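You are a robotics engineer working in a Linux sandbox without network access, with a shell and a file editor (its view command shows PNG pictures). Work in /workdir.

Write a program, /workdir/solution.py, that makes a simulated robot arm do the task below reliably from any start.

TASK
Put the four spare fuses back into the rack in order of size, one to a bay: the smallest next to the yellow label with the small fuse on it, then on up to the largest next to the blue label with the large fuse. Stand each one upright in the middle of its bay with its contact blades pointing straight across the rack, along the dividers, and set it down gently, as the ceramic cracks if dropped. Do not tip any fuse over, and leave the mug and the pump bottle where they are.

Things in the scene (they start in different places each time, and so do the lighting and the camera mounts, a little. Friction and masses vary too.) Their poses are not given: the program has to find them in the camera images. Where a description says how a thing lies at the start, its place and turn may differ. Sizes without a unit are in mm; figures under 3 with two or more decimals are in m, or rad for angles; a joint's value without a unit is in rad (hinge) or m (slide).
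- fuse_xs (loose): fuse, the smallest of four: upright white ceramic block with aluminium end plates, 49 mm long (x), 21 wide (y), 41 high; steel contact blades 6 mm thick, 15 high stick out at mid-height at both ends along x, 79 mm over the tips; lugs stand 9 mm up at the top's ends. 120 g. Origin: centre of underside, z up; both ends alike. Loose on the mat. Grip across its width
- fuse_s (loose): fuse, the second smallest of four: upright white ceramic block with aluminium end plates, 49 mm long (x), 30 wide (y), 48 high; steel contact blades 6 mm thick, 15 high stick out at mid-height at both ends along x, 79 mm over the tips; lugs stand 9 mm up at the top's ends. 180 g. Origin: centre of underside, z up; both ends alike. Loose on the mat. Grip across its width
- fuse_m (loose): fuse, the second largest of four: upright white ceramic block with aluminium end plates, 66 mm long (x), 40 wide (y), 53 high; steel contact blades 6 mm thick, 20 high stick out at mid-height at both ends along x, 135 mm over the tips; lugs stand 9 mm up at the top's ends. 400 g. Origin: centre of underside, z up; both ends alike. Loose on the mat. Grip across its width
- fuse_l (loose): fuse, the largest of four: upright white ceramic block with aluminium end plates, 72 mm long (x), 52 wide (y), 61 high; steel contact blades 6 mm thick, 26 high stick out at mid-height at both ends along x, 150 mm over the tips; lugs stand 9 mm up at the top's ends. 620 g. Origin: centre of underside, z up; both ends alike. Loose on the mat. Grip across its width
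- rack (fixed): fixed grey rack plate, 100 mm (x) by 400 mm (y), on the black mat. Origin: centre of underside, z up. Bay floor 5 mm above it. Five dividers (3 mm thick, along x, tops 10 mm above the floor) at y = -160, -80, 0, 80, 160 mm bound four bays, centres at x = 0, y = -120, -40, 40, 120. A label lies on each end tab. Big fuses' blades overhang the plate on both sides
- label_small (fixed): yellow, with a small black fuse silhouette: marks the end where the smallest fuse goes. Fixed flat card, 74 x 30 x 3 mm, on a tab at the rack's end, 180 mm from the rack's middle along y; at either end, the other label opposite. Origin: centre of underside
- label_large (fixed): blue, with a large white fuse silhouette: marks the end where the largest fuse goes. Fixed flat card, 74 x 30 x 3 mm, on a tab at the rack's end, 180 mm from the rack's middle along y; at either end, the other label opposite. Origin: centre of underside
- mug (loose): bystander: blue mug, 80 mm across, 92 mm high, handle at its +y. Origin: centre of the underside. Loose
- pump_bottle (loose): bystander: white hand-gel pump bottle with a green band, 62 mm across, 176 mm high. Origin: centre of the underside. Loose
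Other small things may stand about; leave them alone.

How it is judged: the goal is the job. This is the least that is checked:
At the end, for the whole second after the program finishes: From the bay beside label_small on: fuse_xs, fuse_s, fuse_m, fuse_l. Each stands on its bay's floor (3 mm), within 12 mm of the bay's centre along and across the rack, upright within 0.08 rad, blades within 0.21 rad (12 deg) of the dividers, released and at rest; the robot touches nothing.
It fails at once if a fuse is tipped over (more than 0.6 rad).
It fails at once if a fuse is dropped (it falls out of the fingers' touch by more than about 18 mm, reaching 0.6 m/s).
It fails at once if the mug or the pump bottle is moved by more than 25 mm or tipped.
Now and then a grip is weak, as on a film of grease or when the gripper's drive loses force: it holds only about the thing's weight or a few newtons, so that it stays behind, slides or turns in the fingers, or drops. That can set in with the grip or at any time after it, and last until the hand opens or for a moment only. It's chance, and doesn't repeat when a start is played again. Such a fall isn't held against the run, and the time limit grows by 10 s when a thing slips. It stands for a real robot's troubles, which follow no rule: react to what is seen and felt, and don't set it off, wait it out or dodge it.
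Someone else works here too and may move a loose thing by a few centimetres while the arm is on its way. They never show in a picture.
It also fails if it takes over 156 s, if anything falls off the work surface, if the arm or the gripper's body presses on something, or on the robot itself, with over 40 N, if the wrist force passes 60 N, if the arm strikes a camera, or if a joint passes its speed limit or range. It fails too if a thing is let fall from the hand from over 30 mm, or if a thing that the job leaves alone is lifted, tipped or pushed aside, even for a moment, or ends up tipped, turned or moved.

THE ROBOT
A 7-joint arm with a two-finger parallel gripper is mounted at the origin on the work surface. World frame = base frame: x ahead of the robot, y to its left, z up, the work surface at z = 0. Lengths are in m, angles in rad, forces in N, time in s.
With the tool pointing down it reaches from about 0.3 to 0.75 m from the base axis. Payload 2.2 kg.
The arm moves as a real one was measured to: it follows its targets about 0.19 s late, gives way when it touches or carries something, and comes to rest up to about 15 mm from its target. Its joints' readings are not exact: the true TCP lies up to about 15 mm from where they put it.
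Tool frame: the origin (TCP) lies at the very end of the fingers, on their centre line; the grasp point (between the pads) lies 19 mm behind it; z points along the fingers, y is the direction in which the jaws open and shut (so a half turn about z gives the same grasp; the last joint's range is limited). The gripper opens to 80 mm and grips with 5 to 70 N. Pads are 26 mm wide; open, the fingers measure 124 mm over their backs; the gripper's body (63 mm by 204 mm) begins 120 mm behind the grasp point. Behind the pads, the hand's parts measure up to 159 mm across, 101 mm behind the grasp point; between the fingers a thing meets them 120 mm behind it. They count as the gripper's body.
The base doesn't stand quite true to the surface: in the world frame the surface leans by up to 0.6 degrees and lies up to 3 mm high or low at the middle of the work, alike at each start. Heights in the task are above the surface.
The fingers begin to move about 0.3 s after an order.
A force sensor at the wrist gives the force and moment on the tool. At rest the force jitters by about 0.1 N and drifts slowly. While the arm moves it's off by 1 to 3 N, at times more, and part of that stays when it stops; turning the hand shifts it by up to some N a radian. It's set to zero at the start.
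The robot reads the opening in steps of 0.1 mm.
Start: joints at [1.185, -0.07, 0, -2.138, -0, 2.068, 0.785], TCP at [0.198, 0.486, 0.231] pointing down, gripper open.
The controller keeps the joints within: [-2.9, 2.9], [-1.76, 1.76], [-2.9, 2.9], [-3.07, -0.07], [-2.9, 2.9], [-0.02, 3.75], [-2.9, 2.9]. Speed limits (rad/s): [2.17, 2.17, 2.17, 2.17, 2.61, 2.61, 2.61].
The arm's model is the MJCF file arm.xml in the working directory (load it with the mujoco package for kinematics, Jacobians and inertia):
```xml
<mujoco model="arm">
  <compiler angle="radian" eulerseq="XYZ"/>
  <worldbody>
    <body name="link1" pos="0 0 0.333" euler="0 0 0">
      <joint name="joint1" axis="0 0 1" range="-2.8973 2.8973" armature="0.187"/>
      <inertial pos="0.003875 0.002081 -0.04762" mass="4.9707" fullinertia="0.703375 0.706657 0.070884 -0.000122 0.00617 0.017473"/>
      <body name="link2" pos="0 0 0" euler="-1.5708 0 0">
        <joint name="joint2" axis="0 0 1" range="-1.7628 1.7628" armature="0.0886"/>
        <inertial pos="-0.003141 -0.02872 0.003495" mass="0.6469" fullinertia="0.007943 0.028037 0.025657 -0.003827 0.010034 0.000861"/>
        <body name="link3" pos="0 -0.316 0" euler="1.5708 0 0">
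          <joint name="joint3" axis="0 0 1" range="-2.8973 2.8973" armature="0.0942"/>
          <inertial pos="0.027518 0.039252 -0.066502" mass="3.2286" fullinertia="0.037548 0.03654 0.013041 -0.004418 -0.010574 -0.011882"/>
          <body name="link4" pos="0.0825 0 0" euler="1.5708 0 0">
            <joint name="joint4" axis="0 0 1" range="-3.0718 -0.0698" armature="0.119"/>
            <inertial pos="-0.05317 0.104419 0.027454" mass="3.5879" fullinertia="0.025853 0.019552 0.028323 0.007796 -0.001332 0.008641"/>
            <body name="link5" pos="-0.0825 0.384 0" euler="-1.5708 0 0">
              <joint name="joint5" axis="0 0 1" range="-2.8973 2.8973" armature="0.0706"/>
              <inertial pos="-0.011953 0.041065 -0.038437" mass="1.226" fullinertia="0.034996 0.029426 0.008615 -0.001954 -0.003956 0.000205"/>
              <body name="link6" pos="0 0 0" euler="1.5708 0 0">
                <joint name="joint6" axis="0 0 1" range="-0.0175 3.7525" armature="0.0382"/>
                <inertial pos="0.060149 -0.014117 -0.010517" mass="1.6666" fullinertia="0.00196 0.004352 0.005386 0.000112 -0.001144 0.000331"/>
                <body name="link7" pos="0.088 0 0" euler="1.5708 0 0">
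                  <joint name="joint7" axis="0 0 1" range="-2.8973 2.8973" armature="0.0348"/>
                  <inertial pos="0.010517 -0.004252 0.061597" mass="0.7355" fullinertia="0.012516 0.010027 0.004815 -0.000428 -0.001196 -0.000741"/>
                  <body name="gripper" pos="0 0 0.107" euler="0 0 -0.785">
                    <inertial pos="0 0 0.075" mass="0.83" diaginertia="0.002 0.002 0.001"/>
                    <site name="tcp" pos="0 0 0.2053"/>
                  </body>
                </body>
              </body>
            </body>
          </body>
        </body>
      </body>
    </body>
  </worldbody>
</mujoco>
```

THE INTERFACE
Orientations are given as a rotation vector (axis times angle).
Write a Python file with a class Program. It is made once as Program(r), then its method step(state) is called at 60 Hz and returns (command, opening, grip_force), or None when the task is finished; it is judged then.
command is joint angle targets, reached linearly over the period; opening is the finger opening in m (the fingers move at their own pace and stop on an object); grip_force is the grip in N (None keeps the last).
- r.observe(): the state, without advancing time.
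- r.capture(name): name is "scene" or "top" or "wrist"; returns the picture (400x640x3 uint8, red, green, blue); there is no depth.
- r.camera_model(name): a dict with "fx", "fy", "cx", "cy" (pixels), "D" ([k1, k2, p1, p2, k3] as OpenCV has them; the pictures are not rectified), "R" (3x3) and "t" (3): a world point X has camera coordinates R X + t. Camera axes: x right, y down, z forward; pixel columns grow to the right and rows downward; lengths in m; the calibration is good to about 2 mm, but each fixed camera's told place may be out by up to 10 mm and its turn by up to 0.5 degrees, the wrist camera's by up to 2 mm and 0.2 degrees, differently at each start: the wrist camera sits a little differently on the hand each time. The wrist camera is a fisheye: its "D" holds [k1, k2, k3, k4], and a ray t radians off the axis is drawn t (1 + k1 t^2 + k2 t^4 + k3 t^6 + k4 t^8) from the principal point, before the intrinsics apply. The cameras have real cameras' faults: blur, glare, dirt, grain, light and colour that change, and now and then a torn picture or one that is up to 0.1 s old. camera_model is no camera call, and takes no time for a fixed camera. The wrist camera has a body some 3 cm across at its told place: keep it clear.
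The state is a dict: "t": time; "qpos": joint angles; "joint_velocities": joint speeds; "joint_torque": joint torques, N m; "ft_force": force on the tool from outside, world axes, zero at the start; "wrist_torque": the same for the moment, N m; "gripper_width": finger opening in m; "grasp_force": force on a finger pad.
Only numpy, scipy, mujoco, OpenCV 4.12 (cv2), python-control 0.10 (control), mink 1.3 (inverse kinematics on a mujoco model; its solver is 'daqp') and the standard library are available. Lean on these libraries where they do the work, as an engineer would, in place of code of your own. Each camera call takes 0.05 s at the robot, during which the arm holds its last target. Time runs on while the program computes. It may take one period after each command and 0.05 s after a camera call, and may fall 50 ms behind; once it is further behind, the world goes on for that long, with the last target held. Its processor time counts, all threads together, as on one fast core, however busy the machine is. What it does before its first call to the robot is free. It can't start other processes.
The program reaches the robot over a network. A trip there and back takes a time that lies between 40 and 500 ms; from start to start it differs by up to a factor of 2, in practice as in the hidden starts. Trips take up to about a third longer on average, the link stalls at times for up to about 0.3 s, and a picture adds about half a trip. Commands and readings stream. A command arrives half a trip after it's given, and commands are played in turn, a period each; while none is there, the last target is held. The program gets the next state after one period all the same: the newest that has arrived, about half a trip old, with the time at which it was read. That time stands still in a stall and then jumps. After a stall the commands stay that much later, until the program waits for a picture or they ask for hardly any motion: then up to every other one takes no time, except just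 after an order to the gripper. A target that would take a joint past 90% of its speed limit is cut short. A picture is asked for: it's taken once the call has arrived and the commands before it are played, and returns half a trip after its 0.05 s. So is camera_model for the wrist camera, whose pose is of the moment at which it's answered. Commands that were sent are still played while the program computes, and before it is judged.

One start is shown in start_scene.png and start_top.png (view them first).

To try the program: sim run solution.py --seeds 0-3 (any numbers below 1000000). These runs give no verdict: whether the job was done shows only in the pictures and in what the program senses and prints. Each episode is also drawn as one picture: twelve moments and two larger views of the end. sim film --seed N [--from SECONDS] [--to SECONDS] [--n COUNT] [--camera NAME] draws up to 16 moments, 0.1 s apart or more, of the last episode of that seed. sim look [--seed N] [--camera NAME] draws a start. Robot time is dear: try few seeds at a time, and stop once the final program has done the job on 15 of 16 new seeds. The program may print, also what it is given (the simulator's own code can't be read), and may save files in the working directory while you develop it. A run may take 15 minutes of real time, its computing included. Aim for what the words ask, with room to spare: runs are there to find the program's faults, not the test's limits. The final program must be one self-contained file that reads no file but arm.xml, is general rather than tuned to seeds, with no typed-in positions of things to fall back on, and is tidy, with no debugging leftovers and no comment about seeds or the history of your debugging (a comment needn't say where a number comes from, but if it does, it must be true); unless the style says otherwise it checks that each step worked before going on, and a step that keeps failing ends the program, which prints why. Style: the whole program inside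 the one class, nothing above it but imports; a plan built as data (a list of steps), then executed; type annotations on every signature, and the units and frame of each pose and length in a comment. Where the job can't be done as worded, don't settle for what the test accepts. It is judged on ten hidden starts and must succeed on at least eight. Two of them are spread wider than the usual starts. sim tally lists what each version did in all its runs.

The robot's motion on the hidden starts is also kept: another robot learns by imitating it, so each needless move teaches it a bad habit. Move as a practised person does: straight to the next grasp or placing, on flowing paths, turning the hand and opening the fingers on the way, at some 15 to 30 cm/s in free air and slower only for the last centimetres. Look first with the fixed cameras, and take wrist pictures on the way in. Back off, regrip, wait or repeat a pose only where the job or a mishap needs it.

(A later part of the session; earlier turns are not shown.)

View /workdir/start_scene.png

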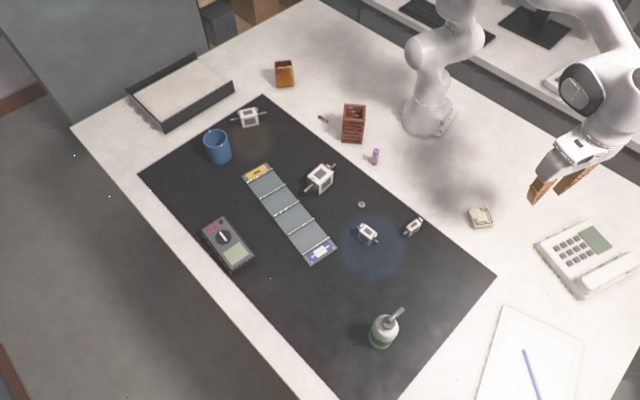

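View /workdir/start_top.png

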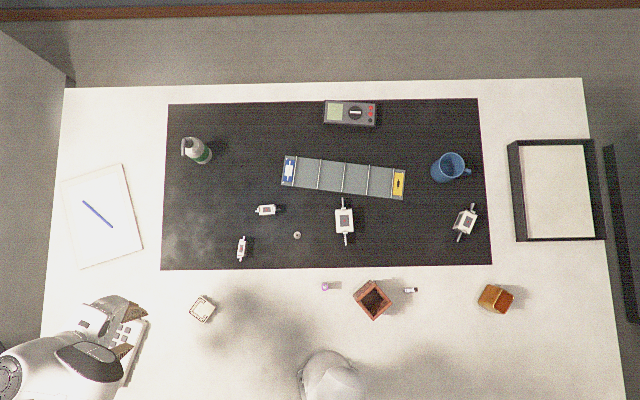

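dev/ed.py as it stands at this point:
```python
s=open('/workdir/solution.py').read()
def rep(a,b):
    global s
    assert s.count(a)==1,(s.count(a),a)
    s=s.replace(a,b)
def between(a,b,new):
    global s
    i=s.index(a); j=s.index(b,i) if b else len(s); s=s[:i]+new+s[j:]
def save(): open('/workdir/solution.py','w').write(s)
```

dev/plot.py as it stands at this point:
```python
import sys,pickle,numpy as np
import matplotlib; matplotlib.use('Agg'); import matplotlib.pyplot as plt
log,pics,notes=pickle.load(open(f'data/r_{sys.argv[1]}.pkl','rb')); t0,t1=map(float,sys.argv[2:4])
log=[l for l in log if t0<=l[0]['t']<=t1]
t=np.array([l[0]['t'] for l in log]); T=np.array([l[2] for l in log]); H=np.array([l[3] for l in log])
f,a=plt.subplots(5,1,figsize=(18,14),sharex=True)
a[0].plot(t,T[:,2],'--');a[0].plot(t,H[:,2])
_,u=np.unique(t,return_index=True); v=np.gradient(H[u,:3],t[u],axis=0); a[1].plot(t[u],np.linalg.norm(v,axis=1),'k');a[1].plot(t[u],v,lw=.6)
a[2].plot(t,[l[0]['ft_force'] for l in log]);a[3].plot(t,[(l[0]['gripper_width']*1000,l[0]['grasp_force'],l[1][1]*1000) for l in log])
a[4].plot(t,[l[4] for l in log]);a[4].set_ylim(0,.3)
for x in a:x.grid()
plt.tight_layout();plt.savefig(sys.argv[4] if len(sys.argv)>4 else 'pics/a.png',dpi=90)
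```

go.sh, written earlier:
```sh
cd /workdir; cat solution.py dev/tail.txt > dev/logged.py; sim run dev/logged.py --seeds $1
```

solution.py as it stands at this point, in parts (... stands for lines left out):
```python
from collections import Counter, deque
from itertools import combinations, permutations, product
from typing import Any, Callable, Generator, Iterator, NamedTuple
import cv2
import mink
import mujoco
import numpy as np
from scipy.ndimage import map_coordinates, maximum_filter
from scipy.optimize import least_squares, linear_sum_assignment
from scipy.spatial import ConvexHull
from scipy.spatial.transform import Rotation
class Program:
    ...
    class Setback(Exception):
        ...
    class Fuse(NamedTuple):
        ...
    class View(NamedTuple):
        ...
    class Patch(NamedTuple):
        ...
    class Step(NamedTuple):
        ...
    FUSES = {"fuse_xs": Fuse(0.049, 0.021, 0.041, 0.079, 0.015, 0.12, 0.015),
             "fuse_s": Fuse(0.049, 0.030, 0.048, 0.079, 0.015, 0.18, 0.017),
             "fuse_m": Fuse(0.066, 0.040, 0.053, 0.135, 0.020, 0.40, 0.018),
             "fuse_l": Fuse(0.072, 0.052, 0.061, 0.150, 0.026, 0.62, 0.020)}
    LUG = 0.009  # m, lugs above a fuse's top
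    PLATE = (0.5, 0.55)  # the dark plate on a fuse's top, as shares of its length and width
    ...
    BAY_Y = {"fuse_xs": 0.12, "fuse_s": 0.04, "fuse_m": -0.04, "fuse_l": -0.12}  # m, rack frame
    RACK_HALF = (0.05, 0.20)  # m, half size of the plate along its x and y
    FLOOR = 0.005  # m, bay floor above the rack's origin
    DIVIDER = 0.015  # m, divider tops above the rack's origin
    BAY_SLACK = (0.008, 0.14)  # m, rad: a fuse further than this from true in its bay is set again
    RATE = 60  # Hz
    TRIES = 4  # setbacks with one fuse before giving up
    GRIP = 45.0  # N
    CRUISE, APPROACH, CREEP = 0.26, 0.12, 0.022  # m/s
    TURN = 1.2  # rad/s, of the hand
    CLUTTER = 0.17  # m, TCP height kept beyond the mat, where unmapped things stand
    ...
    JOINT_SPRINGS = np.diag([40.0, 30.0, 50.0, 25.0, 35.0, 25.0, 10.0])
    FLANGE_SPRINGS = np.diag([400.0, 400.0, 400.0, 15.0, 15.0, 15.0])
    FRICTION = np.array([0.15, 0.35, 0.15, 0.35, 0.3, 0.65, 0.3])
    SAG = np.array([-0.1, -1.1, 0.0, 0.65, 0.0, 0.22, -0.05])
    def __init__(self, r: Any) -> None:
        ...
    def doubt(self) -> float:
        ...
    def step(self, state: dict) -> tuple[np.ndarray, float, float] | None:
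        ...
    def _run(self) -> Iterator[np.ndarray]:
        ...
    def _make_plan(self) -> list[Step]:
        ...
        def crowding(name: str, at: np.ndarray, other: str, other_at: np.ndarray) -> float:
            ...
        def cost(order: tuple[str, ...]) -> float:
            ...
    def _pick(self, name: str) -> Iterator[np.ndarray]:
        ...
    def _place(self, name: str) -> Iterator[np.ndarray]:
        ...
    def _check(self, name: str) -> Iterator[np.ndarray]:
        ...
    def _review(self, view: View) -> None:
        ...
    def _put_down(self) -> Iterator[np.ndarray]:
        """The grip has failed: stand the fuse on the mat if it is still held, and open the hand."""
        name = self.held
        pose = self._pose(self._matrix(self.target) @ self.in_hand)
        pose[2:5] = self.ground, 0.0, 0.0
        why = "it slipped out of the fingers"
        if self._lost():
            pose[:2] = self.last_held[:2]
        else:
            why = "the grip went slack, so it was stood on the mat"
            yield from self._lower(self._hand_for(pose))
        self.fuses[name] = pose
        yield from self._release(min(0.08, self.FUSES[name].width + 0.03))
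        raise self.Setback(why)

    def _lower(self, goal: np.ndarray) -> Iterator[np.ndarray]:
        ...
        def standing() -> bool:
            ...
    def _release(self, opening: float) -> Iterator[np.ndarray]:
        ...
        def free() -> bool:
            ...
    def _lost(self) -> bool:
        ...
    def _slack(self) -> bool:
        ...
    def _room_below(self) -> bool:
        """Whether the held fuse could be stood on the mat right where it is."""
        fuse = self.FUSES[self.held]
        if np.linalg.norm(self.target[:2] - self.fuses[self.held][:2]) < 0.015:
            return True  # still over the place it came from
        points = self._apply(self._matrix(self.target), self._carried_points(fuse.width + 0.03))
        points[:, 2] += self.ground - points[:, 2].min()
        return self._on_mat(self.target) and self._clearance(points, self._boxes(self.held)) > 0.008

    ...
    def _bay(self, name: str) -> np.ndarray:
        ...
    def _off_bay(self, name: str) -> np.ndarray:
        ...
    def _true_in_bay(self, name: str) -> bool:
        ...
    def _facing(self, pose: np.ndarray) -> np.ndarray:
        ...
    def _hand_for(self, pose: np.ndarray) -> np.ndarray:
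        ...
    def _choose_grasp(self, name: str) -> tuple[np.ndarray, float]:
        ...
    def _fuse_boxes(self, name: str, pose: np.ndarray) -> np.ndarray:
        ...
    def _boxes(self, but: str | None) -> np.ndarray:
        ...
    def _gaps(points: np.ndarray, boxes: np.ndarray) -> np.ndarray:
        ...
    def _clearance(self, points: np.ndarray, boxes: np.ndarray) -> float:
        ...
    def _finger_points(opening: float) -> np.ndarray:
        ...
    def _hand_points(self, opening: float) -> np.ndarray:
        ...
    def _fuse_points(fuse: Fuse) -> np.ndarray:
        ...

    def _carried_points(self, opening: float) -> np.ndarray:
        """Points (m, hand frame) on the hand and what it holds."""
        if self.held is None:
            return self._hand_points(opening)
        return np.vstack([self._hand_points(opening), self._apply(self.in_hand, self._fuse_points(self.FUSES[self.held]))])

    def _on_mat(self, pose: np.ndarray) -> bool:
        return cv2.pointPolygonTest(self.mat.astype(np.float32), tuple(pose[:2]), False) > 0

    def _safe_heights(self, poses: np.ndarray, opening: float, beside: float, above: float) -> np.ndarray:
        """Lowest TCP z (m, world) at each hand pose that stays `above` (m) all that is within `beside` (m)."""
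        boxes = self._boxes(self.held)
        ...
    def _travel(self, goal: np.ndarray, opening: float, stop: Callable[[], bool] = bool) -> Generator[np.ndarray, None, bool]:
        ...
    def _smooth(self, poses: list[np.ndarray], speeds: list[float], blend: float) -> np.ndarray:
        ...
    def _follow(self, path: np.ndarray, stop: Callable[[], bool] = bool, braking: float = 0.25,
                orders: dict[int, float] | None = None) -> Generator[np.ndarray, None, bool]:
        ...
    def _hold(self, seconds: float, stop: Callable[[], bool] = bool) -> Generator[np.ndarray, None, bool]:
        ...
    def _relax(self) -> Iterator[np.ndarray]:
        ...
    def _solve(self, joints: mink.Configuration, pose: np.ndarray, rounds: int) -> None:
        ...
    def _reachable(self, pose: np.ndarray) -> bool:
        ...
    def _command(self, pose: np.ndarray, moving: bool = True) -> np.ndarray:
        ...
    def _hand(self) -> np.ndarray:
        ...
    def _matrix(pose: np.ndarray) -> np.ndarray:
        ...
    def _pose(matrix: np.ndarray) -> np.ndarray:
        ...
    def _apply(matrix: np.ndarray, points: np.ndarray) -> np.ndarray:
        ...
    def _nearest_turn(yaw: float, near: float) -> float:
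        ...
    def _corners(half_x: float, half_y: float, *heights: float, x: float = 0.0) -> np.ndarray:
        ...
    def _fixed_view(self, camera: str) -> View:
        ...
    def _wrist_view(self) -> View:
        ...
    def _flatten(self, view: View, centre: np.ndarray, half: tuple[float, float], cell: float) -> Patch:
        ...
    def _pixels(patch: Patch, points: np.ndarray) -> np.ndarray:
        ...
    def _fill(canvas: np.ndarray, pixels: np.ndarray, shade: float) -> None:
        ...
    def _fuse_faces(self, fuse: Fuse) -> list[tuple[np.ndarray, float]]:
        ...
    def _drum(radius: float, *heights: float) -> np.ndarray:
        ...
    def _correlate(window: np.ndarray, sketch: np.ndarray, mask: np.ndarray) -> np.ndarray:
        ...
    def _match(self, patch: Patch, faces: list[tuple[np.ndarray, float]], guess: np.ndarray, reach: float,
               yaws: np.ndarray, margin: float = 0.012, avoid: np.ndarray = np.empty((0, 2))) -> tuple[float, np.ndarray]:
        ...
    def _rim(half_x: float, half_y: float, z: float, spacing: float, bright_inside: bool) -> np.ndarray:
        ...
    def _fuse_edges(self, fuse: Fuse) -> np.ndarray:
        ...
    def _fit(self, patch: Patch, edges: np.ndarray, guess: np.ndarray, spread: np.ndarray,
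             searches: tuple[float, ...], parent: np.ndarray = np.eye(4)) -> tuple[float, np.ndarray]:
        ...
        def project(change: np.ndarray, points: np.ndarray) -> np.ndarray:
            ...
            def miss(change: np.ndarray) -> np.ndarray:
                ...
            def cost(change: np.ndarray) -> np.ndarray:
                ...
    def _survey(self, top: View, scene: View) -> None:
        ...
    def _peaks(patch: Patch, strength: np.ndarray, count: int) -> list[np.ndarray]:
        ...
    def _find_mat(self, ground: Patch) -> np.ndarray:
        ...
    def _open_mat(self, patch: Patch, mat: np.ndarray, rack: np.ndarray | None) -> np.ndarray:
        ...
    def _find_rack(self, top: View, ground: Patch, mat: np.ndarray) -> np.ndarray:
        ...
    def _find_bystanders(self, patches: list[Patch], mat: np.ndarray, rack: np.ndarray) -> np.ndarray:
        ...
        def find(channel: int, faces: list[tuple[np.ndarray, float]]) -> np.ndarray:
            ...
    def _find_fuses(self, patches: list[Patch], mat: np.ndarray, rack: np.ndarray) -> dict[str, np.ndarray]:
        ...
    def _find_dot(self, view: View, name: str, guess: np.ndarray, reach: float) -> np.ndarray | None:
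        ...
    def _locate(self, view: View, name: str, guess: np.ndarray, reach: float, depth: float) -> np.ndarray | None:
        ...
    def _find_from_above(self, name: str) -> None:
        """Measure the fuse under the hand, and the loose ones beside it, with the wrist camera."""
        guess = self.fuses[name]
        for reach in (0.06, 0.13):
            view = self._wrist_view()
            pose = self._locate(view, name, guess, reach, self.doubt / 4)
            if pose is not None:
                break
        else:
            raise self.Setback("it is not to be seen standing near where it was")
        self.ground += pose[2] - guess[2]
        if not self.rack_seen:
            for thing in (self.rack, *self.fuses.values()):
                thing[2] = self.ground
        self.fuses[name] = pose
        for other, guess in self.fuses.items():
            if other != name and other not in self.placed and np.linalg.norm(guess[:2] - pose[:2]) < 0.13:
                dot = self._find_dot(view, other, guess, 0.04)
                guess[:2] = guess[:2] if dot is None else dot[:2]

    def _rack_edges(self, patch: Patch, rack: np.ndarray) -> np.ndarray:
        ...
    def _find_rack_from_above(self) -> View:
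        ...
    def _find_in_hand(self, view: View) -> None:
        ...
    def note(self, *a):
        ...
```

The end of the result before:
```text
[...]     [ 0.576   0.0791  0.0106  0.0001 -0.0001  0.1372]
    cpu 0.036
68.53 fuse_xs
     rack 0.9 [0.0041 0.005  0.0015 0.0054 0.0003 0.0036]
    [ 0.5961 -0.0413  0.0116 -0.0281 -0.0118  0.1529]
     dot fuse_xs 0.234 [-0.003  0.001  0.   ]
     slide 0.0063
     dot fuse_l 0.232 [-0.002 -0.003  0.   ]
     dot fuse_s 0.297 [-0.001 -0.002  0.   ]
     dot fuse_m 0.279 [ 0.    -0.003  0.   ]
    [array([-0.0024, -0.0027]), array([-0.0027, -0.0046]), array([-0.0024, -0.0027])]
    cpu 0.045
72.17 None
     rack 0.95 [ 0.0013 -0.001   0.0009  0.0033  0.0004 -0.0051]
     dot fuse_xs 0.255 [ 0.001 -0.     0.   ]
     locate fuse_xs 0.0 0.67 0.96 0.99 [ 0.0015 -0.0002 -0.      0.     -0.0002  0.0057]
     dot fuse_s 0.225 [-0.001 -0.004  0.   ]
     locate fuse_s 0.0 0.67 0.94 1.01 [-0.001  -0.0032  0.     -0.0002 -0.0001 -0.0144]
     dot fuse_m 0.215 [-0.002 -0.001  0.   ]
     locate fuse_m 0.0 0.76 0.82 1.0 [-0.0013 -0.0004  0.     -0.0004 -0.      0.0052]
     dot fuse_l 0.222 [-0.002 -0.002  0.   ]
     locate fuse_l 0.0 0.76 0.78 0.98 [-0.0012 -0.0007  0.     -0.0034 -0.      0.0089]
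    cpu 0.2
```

```bash
cd /workdir; cat > dev/e2.py <<'E'
from ed import *
rep('''        guess = self.fuses[name]
        for reach in''','''        guess = self.fuses[name]
        guess[2] = self._surface(guess)
        for reach in''')
rep("        self.ground += pose[2] - guess[2]\n","        if self._surface(pose) == self.ground:\n            self.ground = pose[2]\n")
rep("        pose[2:5] = self.ground, 0.0, 0.0\n","        pose[2:5] = self._surface(pose), 0.0, 0.0\n")
rep('''    def _on_mat(''','''    def _surface(self, pose: np.ndarray) -> float:
        """World z (m) of the mat or the rack's floor under a pose."""
        return self.ground + (self.FLOOR if self._gaps(pose, self._boxes(None))[0] <= 0 else 0.0)

    def _on_mat(''')
rep("so it was stood on the mat","so it was set down")
rep("stand the fuse on the mat if it is still held","set the fuse down if it is still held")
rep("could be stood on the mat right where it is","could be set down right where it is")
save()
E
(cd dev; python e2.py); mkdir -p data/old; mv data/r_* data/old; time bash dev/go.sh 2-5; cat data/r_*.txt | grep -v -e ' dot ' -e PICK
```

```text
seed 2: ran (42.98 s, 0.57 s of it while the program computed)
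  peaks (forces smoothed over 0.04 s; joint_speed as a share of its limit): {'wrist_N': 7.34, 'joint_speed': 0.48}; upsets: ['fuse_xs was moved 19 mm at 16.6 s']
  printed:
    fuse_xs: -1.8 mm across, +0.2 mm along, +0.0 deg off
    fuse_s: +4.3 mm across, +0.9 mm along, -0.4 deg off
    fuse_m: +4.1 mm across, -3.2 mm along, -0.4 deg off
    fuse_l: +2.6 mm across, -1.6 mm along, +0.4 deg off
    done: the four fuses stand in their bays
    log -0.0227
seed 3: ran (43.53 s, 0.32 s of it while the program computed)
  peaks (forces smoothed over 0.04 s; joint_speed as a share of its limit): {'wrist_N': 8.84, 'joint_speed': 0.57}; upsets: ['fuse_xs was moved 25 mm at 1.3 s']
  printed:
    23.6 s: place fuse_l: it slipped out of the fingers
    fuse_xs: +1.5 mm across, -1.3 mm along, -1.7 deg off
    fuse_s: -0.2 mm across, -0.3 mm along, +0.3 deg off
    fuse_m: -0.2 mm across, +1.2 mm along, +0.7 deg off
    fuse_l: +1.5 mm across, +1.5 mm along, -0.6 deg off
    done: the four fuses stand in their bays
    log -0.0056
seed 4: ran (39.78 s, 0.31 s of it while the program computed)
  peaks (forces smoothed over 0.04 s; joint_speed as a share of its limit): {'wrist_N': 7.07, 'joint_speed': 0.68}
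  printed:
    fuse_xs: -0.8 mm across, +0.9 mm along, +0.1 deg off
    fuse_s: -2.3 mm across, +2.0 mm along, +0.1 deg off
    fuse_m: -0.1 mm across, +2.6 mm along, -0.0 deg off
    fuse_l: -0.1 mm across, +1.3 mm along, -0.4 deg off
    done: the four fuses stand in their bays
    log -0.0010
seed 5: ran (39.29 s, 0.51 s of it while the program computed)
  peaks (forces smoothed over 0.04 s; joint_speed as a share of its limit): {'wrist_N': 7.67, 'joint_speed': 0.44}
  printed:
    fuse_xs: -0.1 mm across, -0.3 mm along, -2.1 deg off
    fuse_s: -3.0 mm across, +2.0 mm along, -0.9 deg off
    fuse_m: -2.9 mm across, +0.5 mm along, +0.2 deg off
    fuse_l: -1.8 mm across, +1.0 mm along, +0.4 deg off
    done: the four fuses stand in their bays
    log -0.0036
seed 2 drawn, picture: /workdir/pics/film_27_2.png
seed 3 drawn, picture: /workdir/pics/film_27_3.png
seed 4 drawn, picture: /workdir/pics/film_27_4.png
seed 5 drawn, picture: /workdir/pics/film_27_5.png
4 run
0.08 grasp fuse_m [ 0.5273  0.3179  0.0195  0.     -0.4    -0.7679] 0.08
3.39 PIC 0.29 err [-0.0026 -0.0007 -0.0043 -0.0012  0.0129  0.0009] v 0.02
3.39 locate fuse_m 0.0 0.73 1.0 0.96 [ 0.0133  0.0049  0.0109  0.0001  0.0001 -0.0417]
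3.39 grasp fuse_m [ 0.5404  0.3226  0.0304  0.     -0.4    -0.8096] 0.08
5.44 gripped fuse_m 0.038144 45.4 err [-0.0028  0.0004 -0.0008 -0.0015  0.0084 -0.0031] inhand [-0.0119  0.     -0.0153  0.      0.3915  0.    ] F [-0.3086  1.2622 -0.3956]
7.98 PIC 0.32 err [-0.0011 -0.0053  0.0008 -0.0097  0.0023 -0.0008] v 0.008
7.98 rack 0.94 [ 0.0148  0.0016 -0.0007 -0.0093 -0.0046  0.0305]
7.98 slide 0.0146
9.61 down: hand-goal [-0.0007  0.0013  0.0028  0.0002 -0.0033 -0.0015] F [-0.7666  0.9873  0.2861]
10.22 grasp fuse_xs [ 0.5248 -0.1374  0.0252  0.      0.      0.1396] 0.061
12.22 PIC 0.25 err [ 0.0008 -0.0009  0.0012  0.0036 -0.0077 -0.0075] v 0.008
12.22 locate fuse_xs 0.0 0.5 1.0 0.96 [-0.0005 -0.0094 -0.0018  0.     -0.0003  0.0721]
12.22 grasp fuse_xs [ 0.5242 -0.1468  0.0233  0.      0.      0.2117] 0.061
14.07 gripped fuse_xs 0.018944 45.0 err [-0.0009  0.0022 -0.0015  0.0039 -0.0017 -0.0045] inhand [ 0.0004  0.     -0.0135  0.      0.0014  0.    ] F [-0.1599 -0.0145  2.2745]
16.62 PIC 0.28 err [-0.0034  0.0029 -0.0023  0.0073  0.0027 -0.0004] v 0.019
16.62 rack 0.94 [ 0.0062 -0.0055  0.0007  0.0011 -0.0056 -0.0105]
16.62 slide 0.002
18.23 down: hand-goal [-0.0037  0.001  -0.0016  0.0064  0.0028 -0.0042] F [-0.3659  1.0405  2.6347]
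18.82 grasp fuse_l [ 0.465   0.2021  0.0309  0.      0.     -1.3265] 0.08
20.83 PIC 0.23 err [-0.0008  0.0015 -0.0018 -0.0083  0.0041  0.0011] v 0.027
20.83 locate fuse_l 0.0 0.8 1.0 0.96 [-0.0049  0.0013 -0.0026 -0.0005  0.     -0.0212]
20.83 grasp fuse_l [ 0.46    0.2034  0.0282  0.      0.     -1.3476] 0.08
22.66 gripped fuse_l 0.050432 44.8 err [-0.0009 -0.0024 -0.0014 -0.0028  0.0038 -0.005 ] inhand [-0.0021  0.     -0.0186  0.     -0.0038  0.    ] F [ 1.1689  0.7668 -1.3694]
25.25 PIC 0.25 err [-0.0028 -0.0016 -0.0029  0.0046  0.0012 -0.0077] v 0.013
25.25 rack 0.97 [-0.0063 -0.002  -0.0036 -0.0097 -0.0029  0.0061]
25.25 slide 0.0052
26.85 down: hand-goal [ 0.001   0.0007  0.0017  0.004  -0.0036 -0.0044] F [-0.5687  1.676  -2.4807]
27.47 grasp fuse_s [ 0.6026 -0.3009  0.0243  0.      0.     -0.7679] 0.07
29.61 PIC 0.27 err [-0.0045 -0.0001 -0.0013  0.003   0.0047 -0.0013] v 0.032
29.61 locate fuse_s 0.0 0.68 1.0 0.97 [-0.0009 -0.0027  0.0019  0.0002  0.     -0.0444]
29.61 grasp fuse_s [ 0.6018 -0.3036  0.0262  0.      0.     -0.8124] 0.07
31.41 gripped fuse_s 0.028031999999999998 45.4 err [-0.0011  0.002  -0.0028  0.0024  0.0042 -0.002 ] inhand [ 0.0023  0.     -0.0142  0.     -0.0042  0.    ] F [-0.3703  1.3037  0.1181]
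34.30 PIC 0.46 err [-0.0024  0.0033 -0.0022  0.0055  0.0013 -0.0028] v 0.027
34.30 rack 0.96 [ 0.0049  0.002   0.004   0.0027 -0.0021 -0.0036]
34.30 slide 0.0059
36.01 down: hand-goal [-0.0037  0.0017 -0.0031  0.0052  0.0016 -0.0014] F [-0.7721  1.2193  2.7064]
38.32 PIC 0.37 err [ 0.0004  0.0028  0.0026  0.0073 -0.0025  0.0006] v 0.005
38.32 rack 0.97 [-0.0005 -0.0032  0.0029 -0.0012 -0.0029 -0.0041]
38.32 locate fuse_xs 0.0 0.7 0.98 0.96 [ 0.001  -0.0002 -0.     -0.0003 -0.0002  0.0051]
38.32 locate fuse_s 0.0 0.78 0.97 0.98 [ 0.0016  0.0004 -0.     -0.     -0.0001 -0.0006]
38.32 locate fuse_m 0.0 0.85 0.96 0.97 [ 0.0009  0.0003 -0.      0.0005 -0.0002 -0.0109]
38.32 locate fuse_l 0.0 0.81 0.88 0.96 [ 0.001   0.0015 -0.      0.0002 -0.0006 -0.0096]
0.04 grasp fuse_s [0.4535 0.4198 0.017  0.     0.     0.6283] 0.07
2.98 PIC 0.2 err [-0.0004 -0.0047 -0.0023 -0.0018  0.0029  0.0003] v 0.033
2.98 locate fuse_s 0.0 0.5 0.99 0.87 [0.0082 0.0023 0.0081 0.     0.0001 0.0307]
2.98 grasp fuse_s [0.4617 0.4222 0.0251 0.     0.     0.659 ] 0.07
4.85 gripped fuse_s 0.027903999999999998 43.6 err [-0.0024 -0.0022 -0.001  -0.0021  0.0012 -0.0017] inhand [ 0.0032  0.     -0.016   0.     -0.0011  0.    ] F [ 0.2516  0.9875 -0.77  ]
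7.88 PIC 0.19 err [-0.0032 -0.0036 -0.0008 -0.0014  0.0018  0.0024] v 0.015
7.88 rack 0.92 [ 0.0112 -0.0049  0.0012  0.0154  0.0047  0.02  ]
7.88 slide 0.006
9.60 down: hand-goal [-0.0028  0.001  -0.0005 -0.0013 -0.0012 -0.0015] F [ 0.0795 -0.4524  3.4233]
10.25 grasp fuse_l [ 0.4197 -0.1851  0.0293  0.      0.     -0.4189] 0.08
12.43 PIC 0.2 err [-0.0004 -0.0016 -0.0007  0.0003  0.0043  0.0012] v 0.018
12.43 locate fuse_l 0.0 0.69 0.99 0.88 [-0.0025 -0.0027 -0.0003 -0.      0.0005 -0.0424]
12.43 grasp fuse_l [ 0.4172 -0.1878  0.029   0.      0.     -0.4613] 0.08
14.17 gripped fuse_l 0.050176 45.1 err [-0.0013  0.0025 -0.0007 -0.0004  0.0015  0.0016] inhand [ 0.0023  0.     -0.0193  0.     -0.002   0.    ] F [ 0.0604 -0.5758  1.6994]
16.85 PIC 0.25 err [-0.0026  0.0024 -0.0032  0.0023 -0.0005 -0.0012] v 0.023
16.85 rack 0.96 [ 0.004  -0.0006  0.0014 -0.0004  0.0079 -0.0027]
16.85 slide 0.0037
18.31 down: hand-goal [-0.0034  0.0019  0.0004  0.0012 -0.0002 -0.0009] F [ 0.1454 -0.407  -2.984 ]
18.85 grasp fuse_xs [ 0.4448  0.2073  0.0257  0.      0.     -0.7679] 0.061
20.94 PIC 0.18 err [-0.0009  0.0019 -0.0021 -0.0069  0.0028  0.0039] v 0.022
20.94 locate fuse_xs 0.0 0.71 1.0 0.89 [-0.0047  0.0029 -0.0014 -0.      0.0003 -0.0485]
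20.94 grasp fuse_xs [ 0.44    0.2102  0.0243  0.      0.     -0.8165] 0.061
22.69 gripped fuse_xs 0.018816 45.0 err [-0.0011 -0.0031 -0.0012 -0.002   0.0012 -0.0022] inhand [-0.0015  0.     -0.0138  0.     -0.0015  0.    ] F [ 1.665  -0.1024  1.1827]
25.32 PIC 0.16 err [-0.0038 -0.0025 -0.0026 -0.0011  0.0024 -0.0064] v 0.05
25.32 rack 0.96 [-0.0053 -0.0017 -0.003   0.0079 -0.001   0.0045]
25.32 slide 0.0039
26.82 down: hand-goal [ 0.0001 -0.0001  0.0009 -0.0014 -0.0012 -0.0022] F [ 0.0543 -0.293   2.7482]
27.35 grasp fuse_m [ 0.5204 -0.3524  0.0258  0.      0.     -0.2094] 0.08
29.58 PIC 0.3 err [-0.0011 -0.0033  0.0021 -0.0007  0.0009 -0.0014] v 0.019
29.58 locate fuse_m 0.0 0.62 1.0 0.87 [ 0.001  -0.0031  0.0031 -0.0001  0.0005  0.0794]
29.58 grasp fuse_m [ 0.5214 -0.3555  0.0289  0.      0.     -0.1301] 0.08
31.34 gripped fuse_m 0.038272 45.1 err [-0.0012  0.0005 -0.0021 -0.0002  0.0015 -0.0021] inhand [ 0.0013  0.     -0.0159  0.     -0.001   0.    ] F [ 0.5056 -0.7981  1.0083]
34.23 PIC 0.29 err [-0.0047  0.0024 -0.0042  0.0002  0.004  -0.0013] v 0.016
34.23 rack 0.98 [ 0.0033  0.0017  0.0033 -0.0058  0.004  -0.0026]
34.23 slide 0.0038
35.74 down: hand-goal [-0.0033  0.001  -0.001   0.0009 -0.0017  0.0006] F [ 0.1051 -0.302  -0.4406]
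37.86 PIC 0.32 err [ 0.0007  0.0011 -0.0042  0.0004  0.0003  0.0007] v 0.034
37.86 rack 0.96 [ 0.0012 -0.0029  0.0009 -0.0005  0.003  -0.0047]
37.86 locate fuse_xs 0.0 0.6 0.8 0.89 [ 0.0008  0.0008 -0.      0.     -0.0001 -0.0422]
37.86 locate fuse_s 0.0 0.72 0.89 0.89 [ 0.0008  0.0012  0.      0.     -0.0001 -0.0198]
37.86 locate fuse_m 0.0 0.78 1.0 0.87 [ 0.0004 -0.0004  0.      0.0001  0.0004 -0.0011]
37.86 locate fuse_l 0.0 0.66 0.87 0.9 [ 0.0006 -0.0009 -0.     -0.0014  0.0002  0.005 ]
0.05 grasp fuse_xs [0.377  0.398  0.015  0.     0.     1.8151] 0.061
2.38 PIC 0.18 err [ 0.0008 -0.0043 -0.0035  0.0017  0.0021 -0.0066] v 0.017
2.38 locate fuse_xs 0.0 0.78 1.0 0.94 [-0.0063  0.0274  0.0075 -0.      0.      0.0049]
2.38 grasp fuse_xs [0.3707 0.4254 0.0225 0.     0.     1.82  ] 0.061
4.28 gripped fuse_xs 0.018944 41.6 err [-0.0006 -0.003  -0.0008 -0.0017 -0.0002 -0.0011] inhand [ 0.0028  0.     -0.0142  0.      0.0002  0.    ] F [ 0.1916 -0.4476 -0.0889]
6.93 PIC 0.22 err [-0.0019 -0.0042 -0.002  -0.0019  0.0009  0.0006] v 0.03
6.93 rack 0.92 [ 0.0094  0.0048  0.0053 -0.009  -0.0057  0.0068]
6.93 slide 0.0021
8.62 down: hand-goal [-0.0019 -0.0032 -0.0028 -0.0009 -0.002  -0.0035] F [-0.5196 -0.5088  1.9241]
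9.19 grasp fuse_m [ 0.4254  0.1538  0.0308  0.      0.     -1.4661] 0.08
11.45 PIC 0.22 err [-0.     -0.0016 -0.0012 -0.0072 -0.0016  0.0014] v 0.027
11.45 locate fuse_m 0.0 0.56 1.0 0.98 [-0.0001 -0.0038 -0.0005 -0.0003  0.0002 -0.0015]
11.45 grasp fuse_m [ 0.4253  0.1501  0.0302  0.      0.     -1.4676] 0.08
13.27 gripped fuse_m 0.038144 45.5 err [-0.0025  0.0005 -0.0009 -0.0023 -0.0007 -0.0007] inhand [ 0.0008  0.     -0.0171  0.      0.0005  0.    ] F [-1.0399 -0.571   0.2607]
15.88 PIC 0.38 err [-0.0025 -0.0008 -0.002  -0.0009 -0.0008 -0.0052] v 0.03
15.88 rack 0.95 [-0.0025 -0.0036 -0.0029 -0.0095 -0.002   0.0092]
15.88 slide 0.0057
17.26 down: hand-goal [ 0.0004  0.0013  0.0038 -0.0011 -0.0029 -0.0013] F [-0.5765 -0.5767 -0.5226]
17.77 grasp fuse_l [ 0.5368 -0.1618  0.0299  0.      0.     -0.0698] 0.08
19.73 PIC 0.22 err [ 0.0007 -0.0032 -0.0019  0.0004  0.0038 -0.0021] v 0.01
19.73 locate fuse_l 0.0 0.62 1.0 0.97 [-0.0037 -0.0014  0.0019 -0.0005  0.0001 -0.009 ]
19.73 grasp fuse_l [ 0.5332 -0.1632  0.0318  0.      0.     -0.0788] 0.08
21.47 gripped fuse_l 0.050303999999999995 45.0 err [-0.0014  0.0005 -0.0015 -0.0002  0.0018  0.0001] inhand [ 0.0015  0.     -0.0185  0.     -0.0016  0.    ] F [-1.4069 -0.953   3.4576]
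23.62 grasp fuse_l [ 0.5357 -0.1637  0.0318  0.      0.     -0.011 ] 0.08
24.88 PIC 0.19 err [ 0.0008 -0.0033 -0.0017  0.0001  0.0037 -0.0032] v 0.023
24.88 locate fuse_l 0.0 0.57 1.0 0.98 [-0.0025 -0.0002 -0.0004 -0.0004 -0.0002 -0.0735]
24.88 grasp fuse_l [ 0.5332 -0.1639  0.0314  0.      0.     -0.0845] 0.08
26.62 gripped fuse_l 0.050432 38.6 err [-0.0016 -0.     -0.0016  0.      0.0018  0.0003] inhand [ 0.0017  0.     -0.0184  0.     -0.002   0.    ] F [-1.0018 -2.887   0.7626]
28.42 PIC 0.18 err [-0.003   0.0034 -0.0048  0.0005  0.0027 -0.0016] v 0.013
28.42 rack 0.98 [-0.0019 -0.0014 -0.0003 -0.0027 -0.0022 -0.0047]
28.42 slide 0.0017
29.89 down: hand-goal [ 0.0002  0.0023 -0.0002  0.0001 -0.0007 -0.0006] F [-0.3508 -0.6768 -3.1438]
30.43 grasp fuse_s [ 0.5737 -0.4569  0.027   0.     -0.2    -0.7679] 0.052
33.27 PIC 0.21 err [-0.0056  0.003  -0.004   0.004   0.0085 -0.0027] v 0.007
33.27 locate fuse_s 0.0 0.68 0.99 0.96 [-0.0045  0.0017  0.0045 -0.0001 -0.      0.0867]
33.27 grasp fuse_s [ 0.5694 -0.455   0.0315  0.     -0.2    -0.6813] 0.052
34.86 gripped fuse_s 0.027776 45.0 err [-0.0021  0.0025 -0.0031 -0.0102  0.0054  0.0043] inhand [-0.0033  0.     -0.0139  0.      0.1947  0.    ] F [ 0.1092 -0.1406  0.1736]
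38.50 PIC 0.27 err [-0.0054  0.0032 -0.0036  0.0078  0.0083 -0.0051] v 0.056
38.50 rack 0.93 [0.0029 0.0045 0.0006 0.0021 0.0004 0.0027]
38.50 slide 0.0075
40.01 down: hand-goal [-0.0016 -0.0003  0.0019  0.0065 -0.0008 -0.004 ] F [-0.924  -0.6375  3.0574]
42.02 PIC 0.17 err [ 0.0007 -0.0027  0.0019 -0.0052 -0.0022 -0.0001] v 0.02
42.02 rack 0.96 [ 0.0005 -0.0027  0.0038 -0.0019 -0.002  -0.0032]
42.02 locate fuse_xs 0.0 0.58 0.88 0.96 [ 0.0004  0.     -0.     -0.0003 -0.     -0.022 ]
42.02 locate fuse_s 0.0 0.63 0.95 0.98 [ 0.0015 -0.0001  0.     -0.     -0.0001  0.0048]
42.02 locate fuse_m 0.0 0.31 0.71 0.98 [ 0.0003  0.0009 -0.     -0.     -0.0002  0.0086]
42.02 locate fuse_m 0.0 0.31 0.7 0.98 [ 0.0002  0.0009 -0.      0.     -0.0002  0.0089]
42.02 locate fuse_m 0.008 0.58 0.62 1.02 [ 0.0142  0.0018  0.     -0.0002  0.0002  0.008 ]
42.02 locate fuse_m 0.008 0.6 0.32 0.98 [ 0.0019 -0.0009  0.      0.0001 -0.0001  0.2429]
42.02 locate fuse_l 0.0 0.76 0.73 0.98 [ 0.0003  0.0013  0.     -0.001  -0.0003 -0.01  ]
0.19 grasp fuse_s [ 0.451  -0.013   0.017   0.      0.      1.6755] 0.07
4.26 PIC 0.32 err [-0.002  -0.0019 -0.0009 -0.0003 -0.0005 -0.0044] v 0.01
4.26 locate fuse_s 0.0 0.68 1.0 0.91 [-0.0009 -0.0058  0.0103 -0.0001  0.0002  0.003 ]
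4.26 grasp fuse_s [ 0.4501 -0.0188  0.0273  0.      0.      1.6785] 0.07
6.22 gripped fuse_s 0.028031999999999998 43.7 err [-0.0014  0.001  -0.0004 -0.0005  0.0006 -0.0011] inhand [-0.0012  0.     -0.0166  0.     -0.0004  0.    ] F [-0.0239  0.2289 -0.0962]
8.93 PIC 0.28 err [-0.0029 -0.0017 -0.0006 -0.0008  0.002   0.0017] v 0.024
8.93 rack 0.92 [-0.0021 -0.006   0.0001 -0.0139 -0.0059  0.0097]
8.93 slide -0.002
10.52 down: hand-goal [ 0.0005  0.0013  0.0014 -0.0001 -0.0034 -0.0012] F [-1.257  -0.2411  2.2763]
11.18 grasp fuse_l [0.433  0.0961 0.0304 0.     0.     0.4189] 0.08
13.01 PIC 0.26 err [ 0.      0.0008 -0.0002  0.0003  0.0031 -0.0038] v 0.019
13.01 locate fuse_l 0.0 0.76 1.0 0.92 [ 0.0027  0.0079 -0.0023 -0.0003 -0.0005 -0.0011]
13.01 grasp fuse_l [0.4356 0.104  0.0281 0.     0.     0.4178] 0.08
14.86 gripped fuse_l 0.050432 38.0 err [-0.0017 -0.0004 -0.0006  0.0005  0.0011  0.0002] inhand [ 0.0018  0.     -0.0194  0.     -0.0015  0.    ] F [-0.0693 -3.3909  1.3498]
17.17 PIC 0.38 err [-0.0027 -0.0023 -0.001  -0.0002  0.001  -0.0009] v 0.01
17.17 rack 0.95 [-0.0032 -0.0016 -0.0007 -0.0082 -0.0055  0.0045]
17.17 slide 0.0019
18.92 down: hand-goal [ 0.0005 -0.0008 -0.0026 -0.0009 -0.0034 -0.0027] F [-1.3988  0.0299 -1.7048]
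19.65 grasp fuse_xs [ 0.5568 -0.2637  0.0297  0.      0.     -0.0698] 0.061
21.42 PIC 0.28 err [-0.004  -0.0015 -0.0016  0.0001  0.0019 -0.0042] v 0.029
21.42 locate fuse_xs 0.0 0.79 0.99 0.93 [ 0.016  -0.0077 -0.0009  0.     -0.0002 -0.0098]
21.42 grasp fuse_xs [ 0.5727 -0.2714  0.0238  0.      0.     -0.0796] 0.061
23.31 gripped fuse_xs 0.018816 45.0 err [-0.0036 -0.0005 -0.0011 -0.001  -0.0009 -0.0012] inhand [ 0.0036  0.     -0.0139  0.      0.0007  0.    ] F [-0.9658 -0.5038  0.2324]
26.02 PIC 0.3 err [-0.0015  0.0032 -0.0022 -0.      0.0049  0.0015] v 0.019
26.02 rack 0.99 [ 0.0044  0.002  -0.0009  0.0057 -0.0001 -0.0001]
26.02 slide 0.0062
27.75 down: hand-goal [-0.0018  0.0013 -0.0004  0.0015 -0.0004  0.0003] F [-1.3825 -0.1941  2.6187]
28.45 grasp fuse_m [ 0.6006  0.3782  0.0272  0.     -0.2     1.4661] 0.08
31.81 PIC 0.41 err [ 0.0011 -0.0044 -0.0038 -0.0016  0.0114  0.0017] v 0.014
31.81 locate fuse_m 0.0 0.84 0.97 0.92 [ 0.     -0.0014  0.0004 -0.0001  0.0001 -0.0244]
31.81 grasp fuse_m [ 0.6007  0.3768  0.0275  0.     -0.2     1.4417] 0.08
33.68 gripped fuse_m 0.038016 45.0 err [-0.0005 -0.0035 -0.0017 -0.0012  0.0078  0.0022] inhand [-0.0034  0.     -0.0163  0.      0.1923  0.    ] F [-0.595 -1.916  1.415]
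37.46 PIC 0.29 err [-0.0033 -0.002  -0.0023  0.003   0.0079 -0.0034] v 0.021
37.46 rack 0.97 [-0.0034  0.0012 -0.0004 -0.0029 -0.0035  0.0005]
37.46 slide -0.0
39.16 down: hand-goal [-0.0006 -0.0028  0.0017  0.0023 -0.0041 -0.0051] F [-1.561  -0.0923 -0.2769]
41.45 PIC 0.28 err [ 0.     -0.0012  0.0022  0.0037 -0.0019 -0.0028] v 0.01
41.45 rack 0.93 [ 0.0003 -0.0035  0.0048 -0.0025 -0.0029 -0.0013]
41.45 locate fuse_xs 0.0 0.69 0.88 0.94 [ 0.0001  0.0001 -0.     -0.0007 -0.0001 -0.0005]
41.45 locate fuse_s 0.0 0.74 0.9 0.96 [ 0.0008  0.0002 -0.     -0.0004 -0.0002 -0.0023]
41.45 locate fuse_m 0.0 0.82 0.87 0.93 [ 0.0043 -0.0008 -0.      0.0001 -0.     -0.0041]
41.45 locate fuse_l 0.0 0.4 0.65 0.93 [-0.0002 -0.     -0.      0.0004 -0.0002  0.0094]
41.45 locate fuse_l 0.0 0.43 0.33 0.93 [ 0.0043 -0.0029 -0.      0.0001 -0.0001  1.1193]
41.45 locate fuse_l 0.008 0.62 0.65 0.93 [-0.0001 -0.     -0.      0.0006 -0.0003  0.0092]
41.45 locate fuse_l 0.008 0.68 0.25 0.94 [ 0.0028 -0.0068  0.     -0.0003 -0.0004  0.8712]

real	2m25.706s
user	0m0.082s
sys	0m0.022s
```

View /workdir/pics/film_27_3.png

```bash
cd /workdir; python dev/plot.py -0.0056 9 44; sim film --seed 4 --from 2.5 --to 10 --n 16 --camera scene; sim tally
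```

View /workdir/pics/a.png

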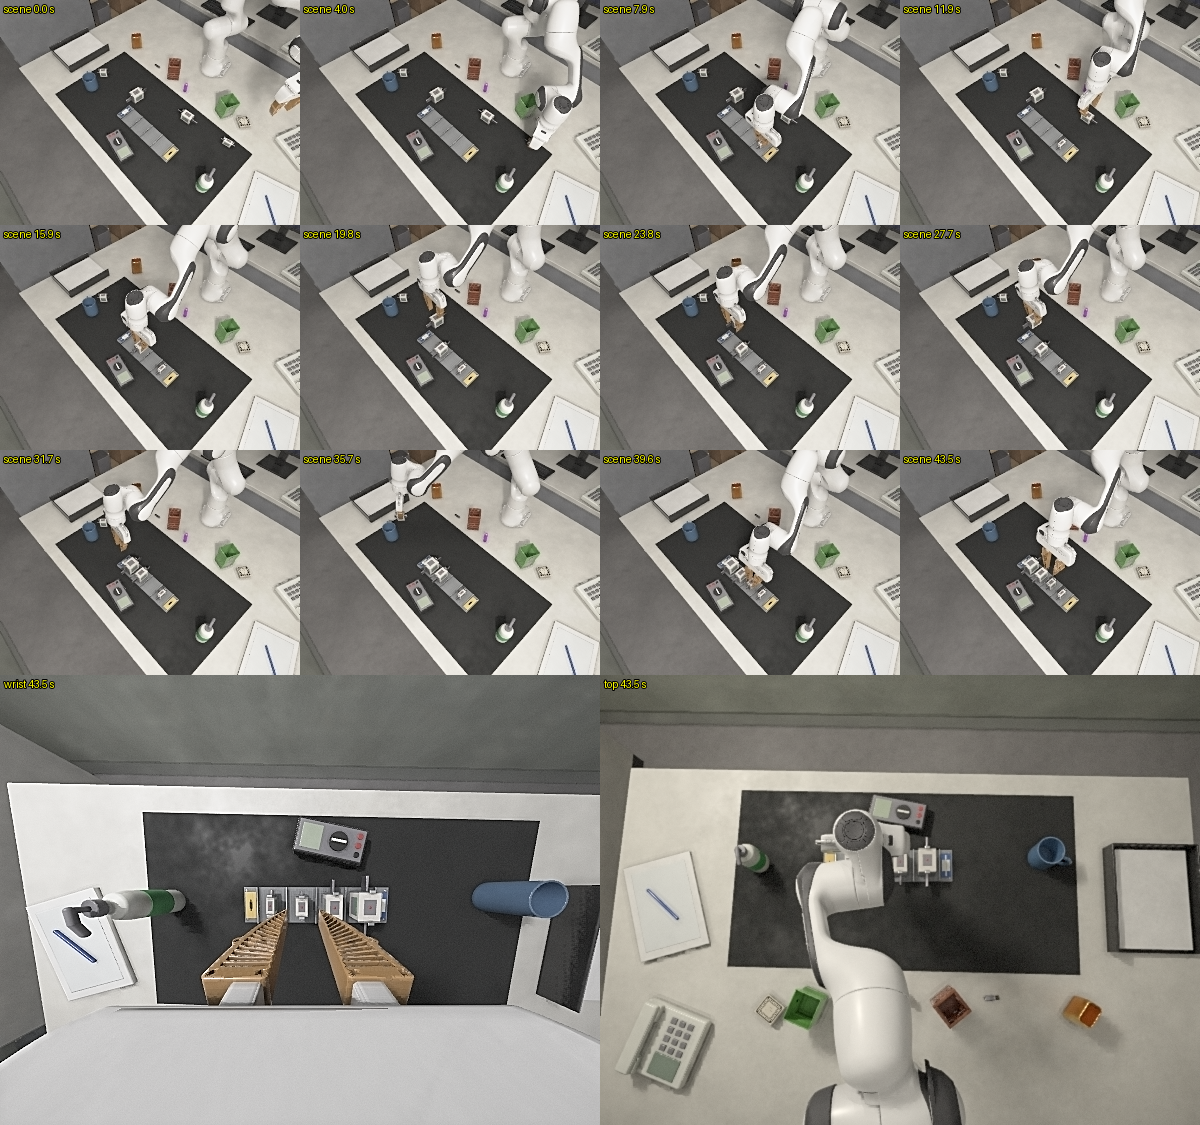

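```text
picture: /workdir/pics/part_0_4.png
version 1, dev/probe0.py: 2 runs, on seeds 0-1; peak wrist force 0 N, highest fall 0 mm, largest shift of a thing to be left alone 0 mm
version 2, dev/probe0.py: 18 runs, on seeds 2-19; peak wrist force 0 N, highest fall 0 mm, largest shift of a thing to be left alone 0 mm
version 3, dev/probe1.py: 1 runs, on seeds 0; peak wrist force 17 N, highest fall 0 mm, largest shift of a thing to be left alone 0 mm
version 4, dev/logged.py: 2 runs, on seeds 0-1; peak wrist force 13 N, highest fall 2 mm, largest shift of a thing to be left alone 0 mm
version 5, dev/logged.py: 4 runs, on seeds 2-5; peak wrist force 9 N, highest fall 0 mm, largest shift of a thing to be left alone 0 mm
The program as it stands hasn't run.
```

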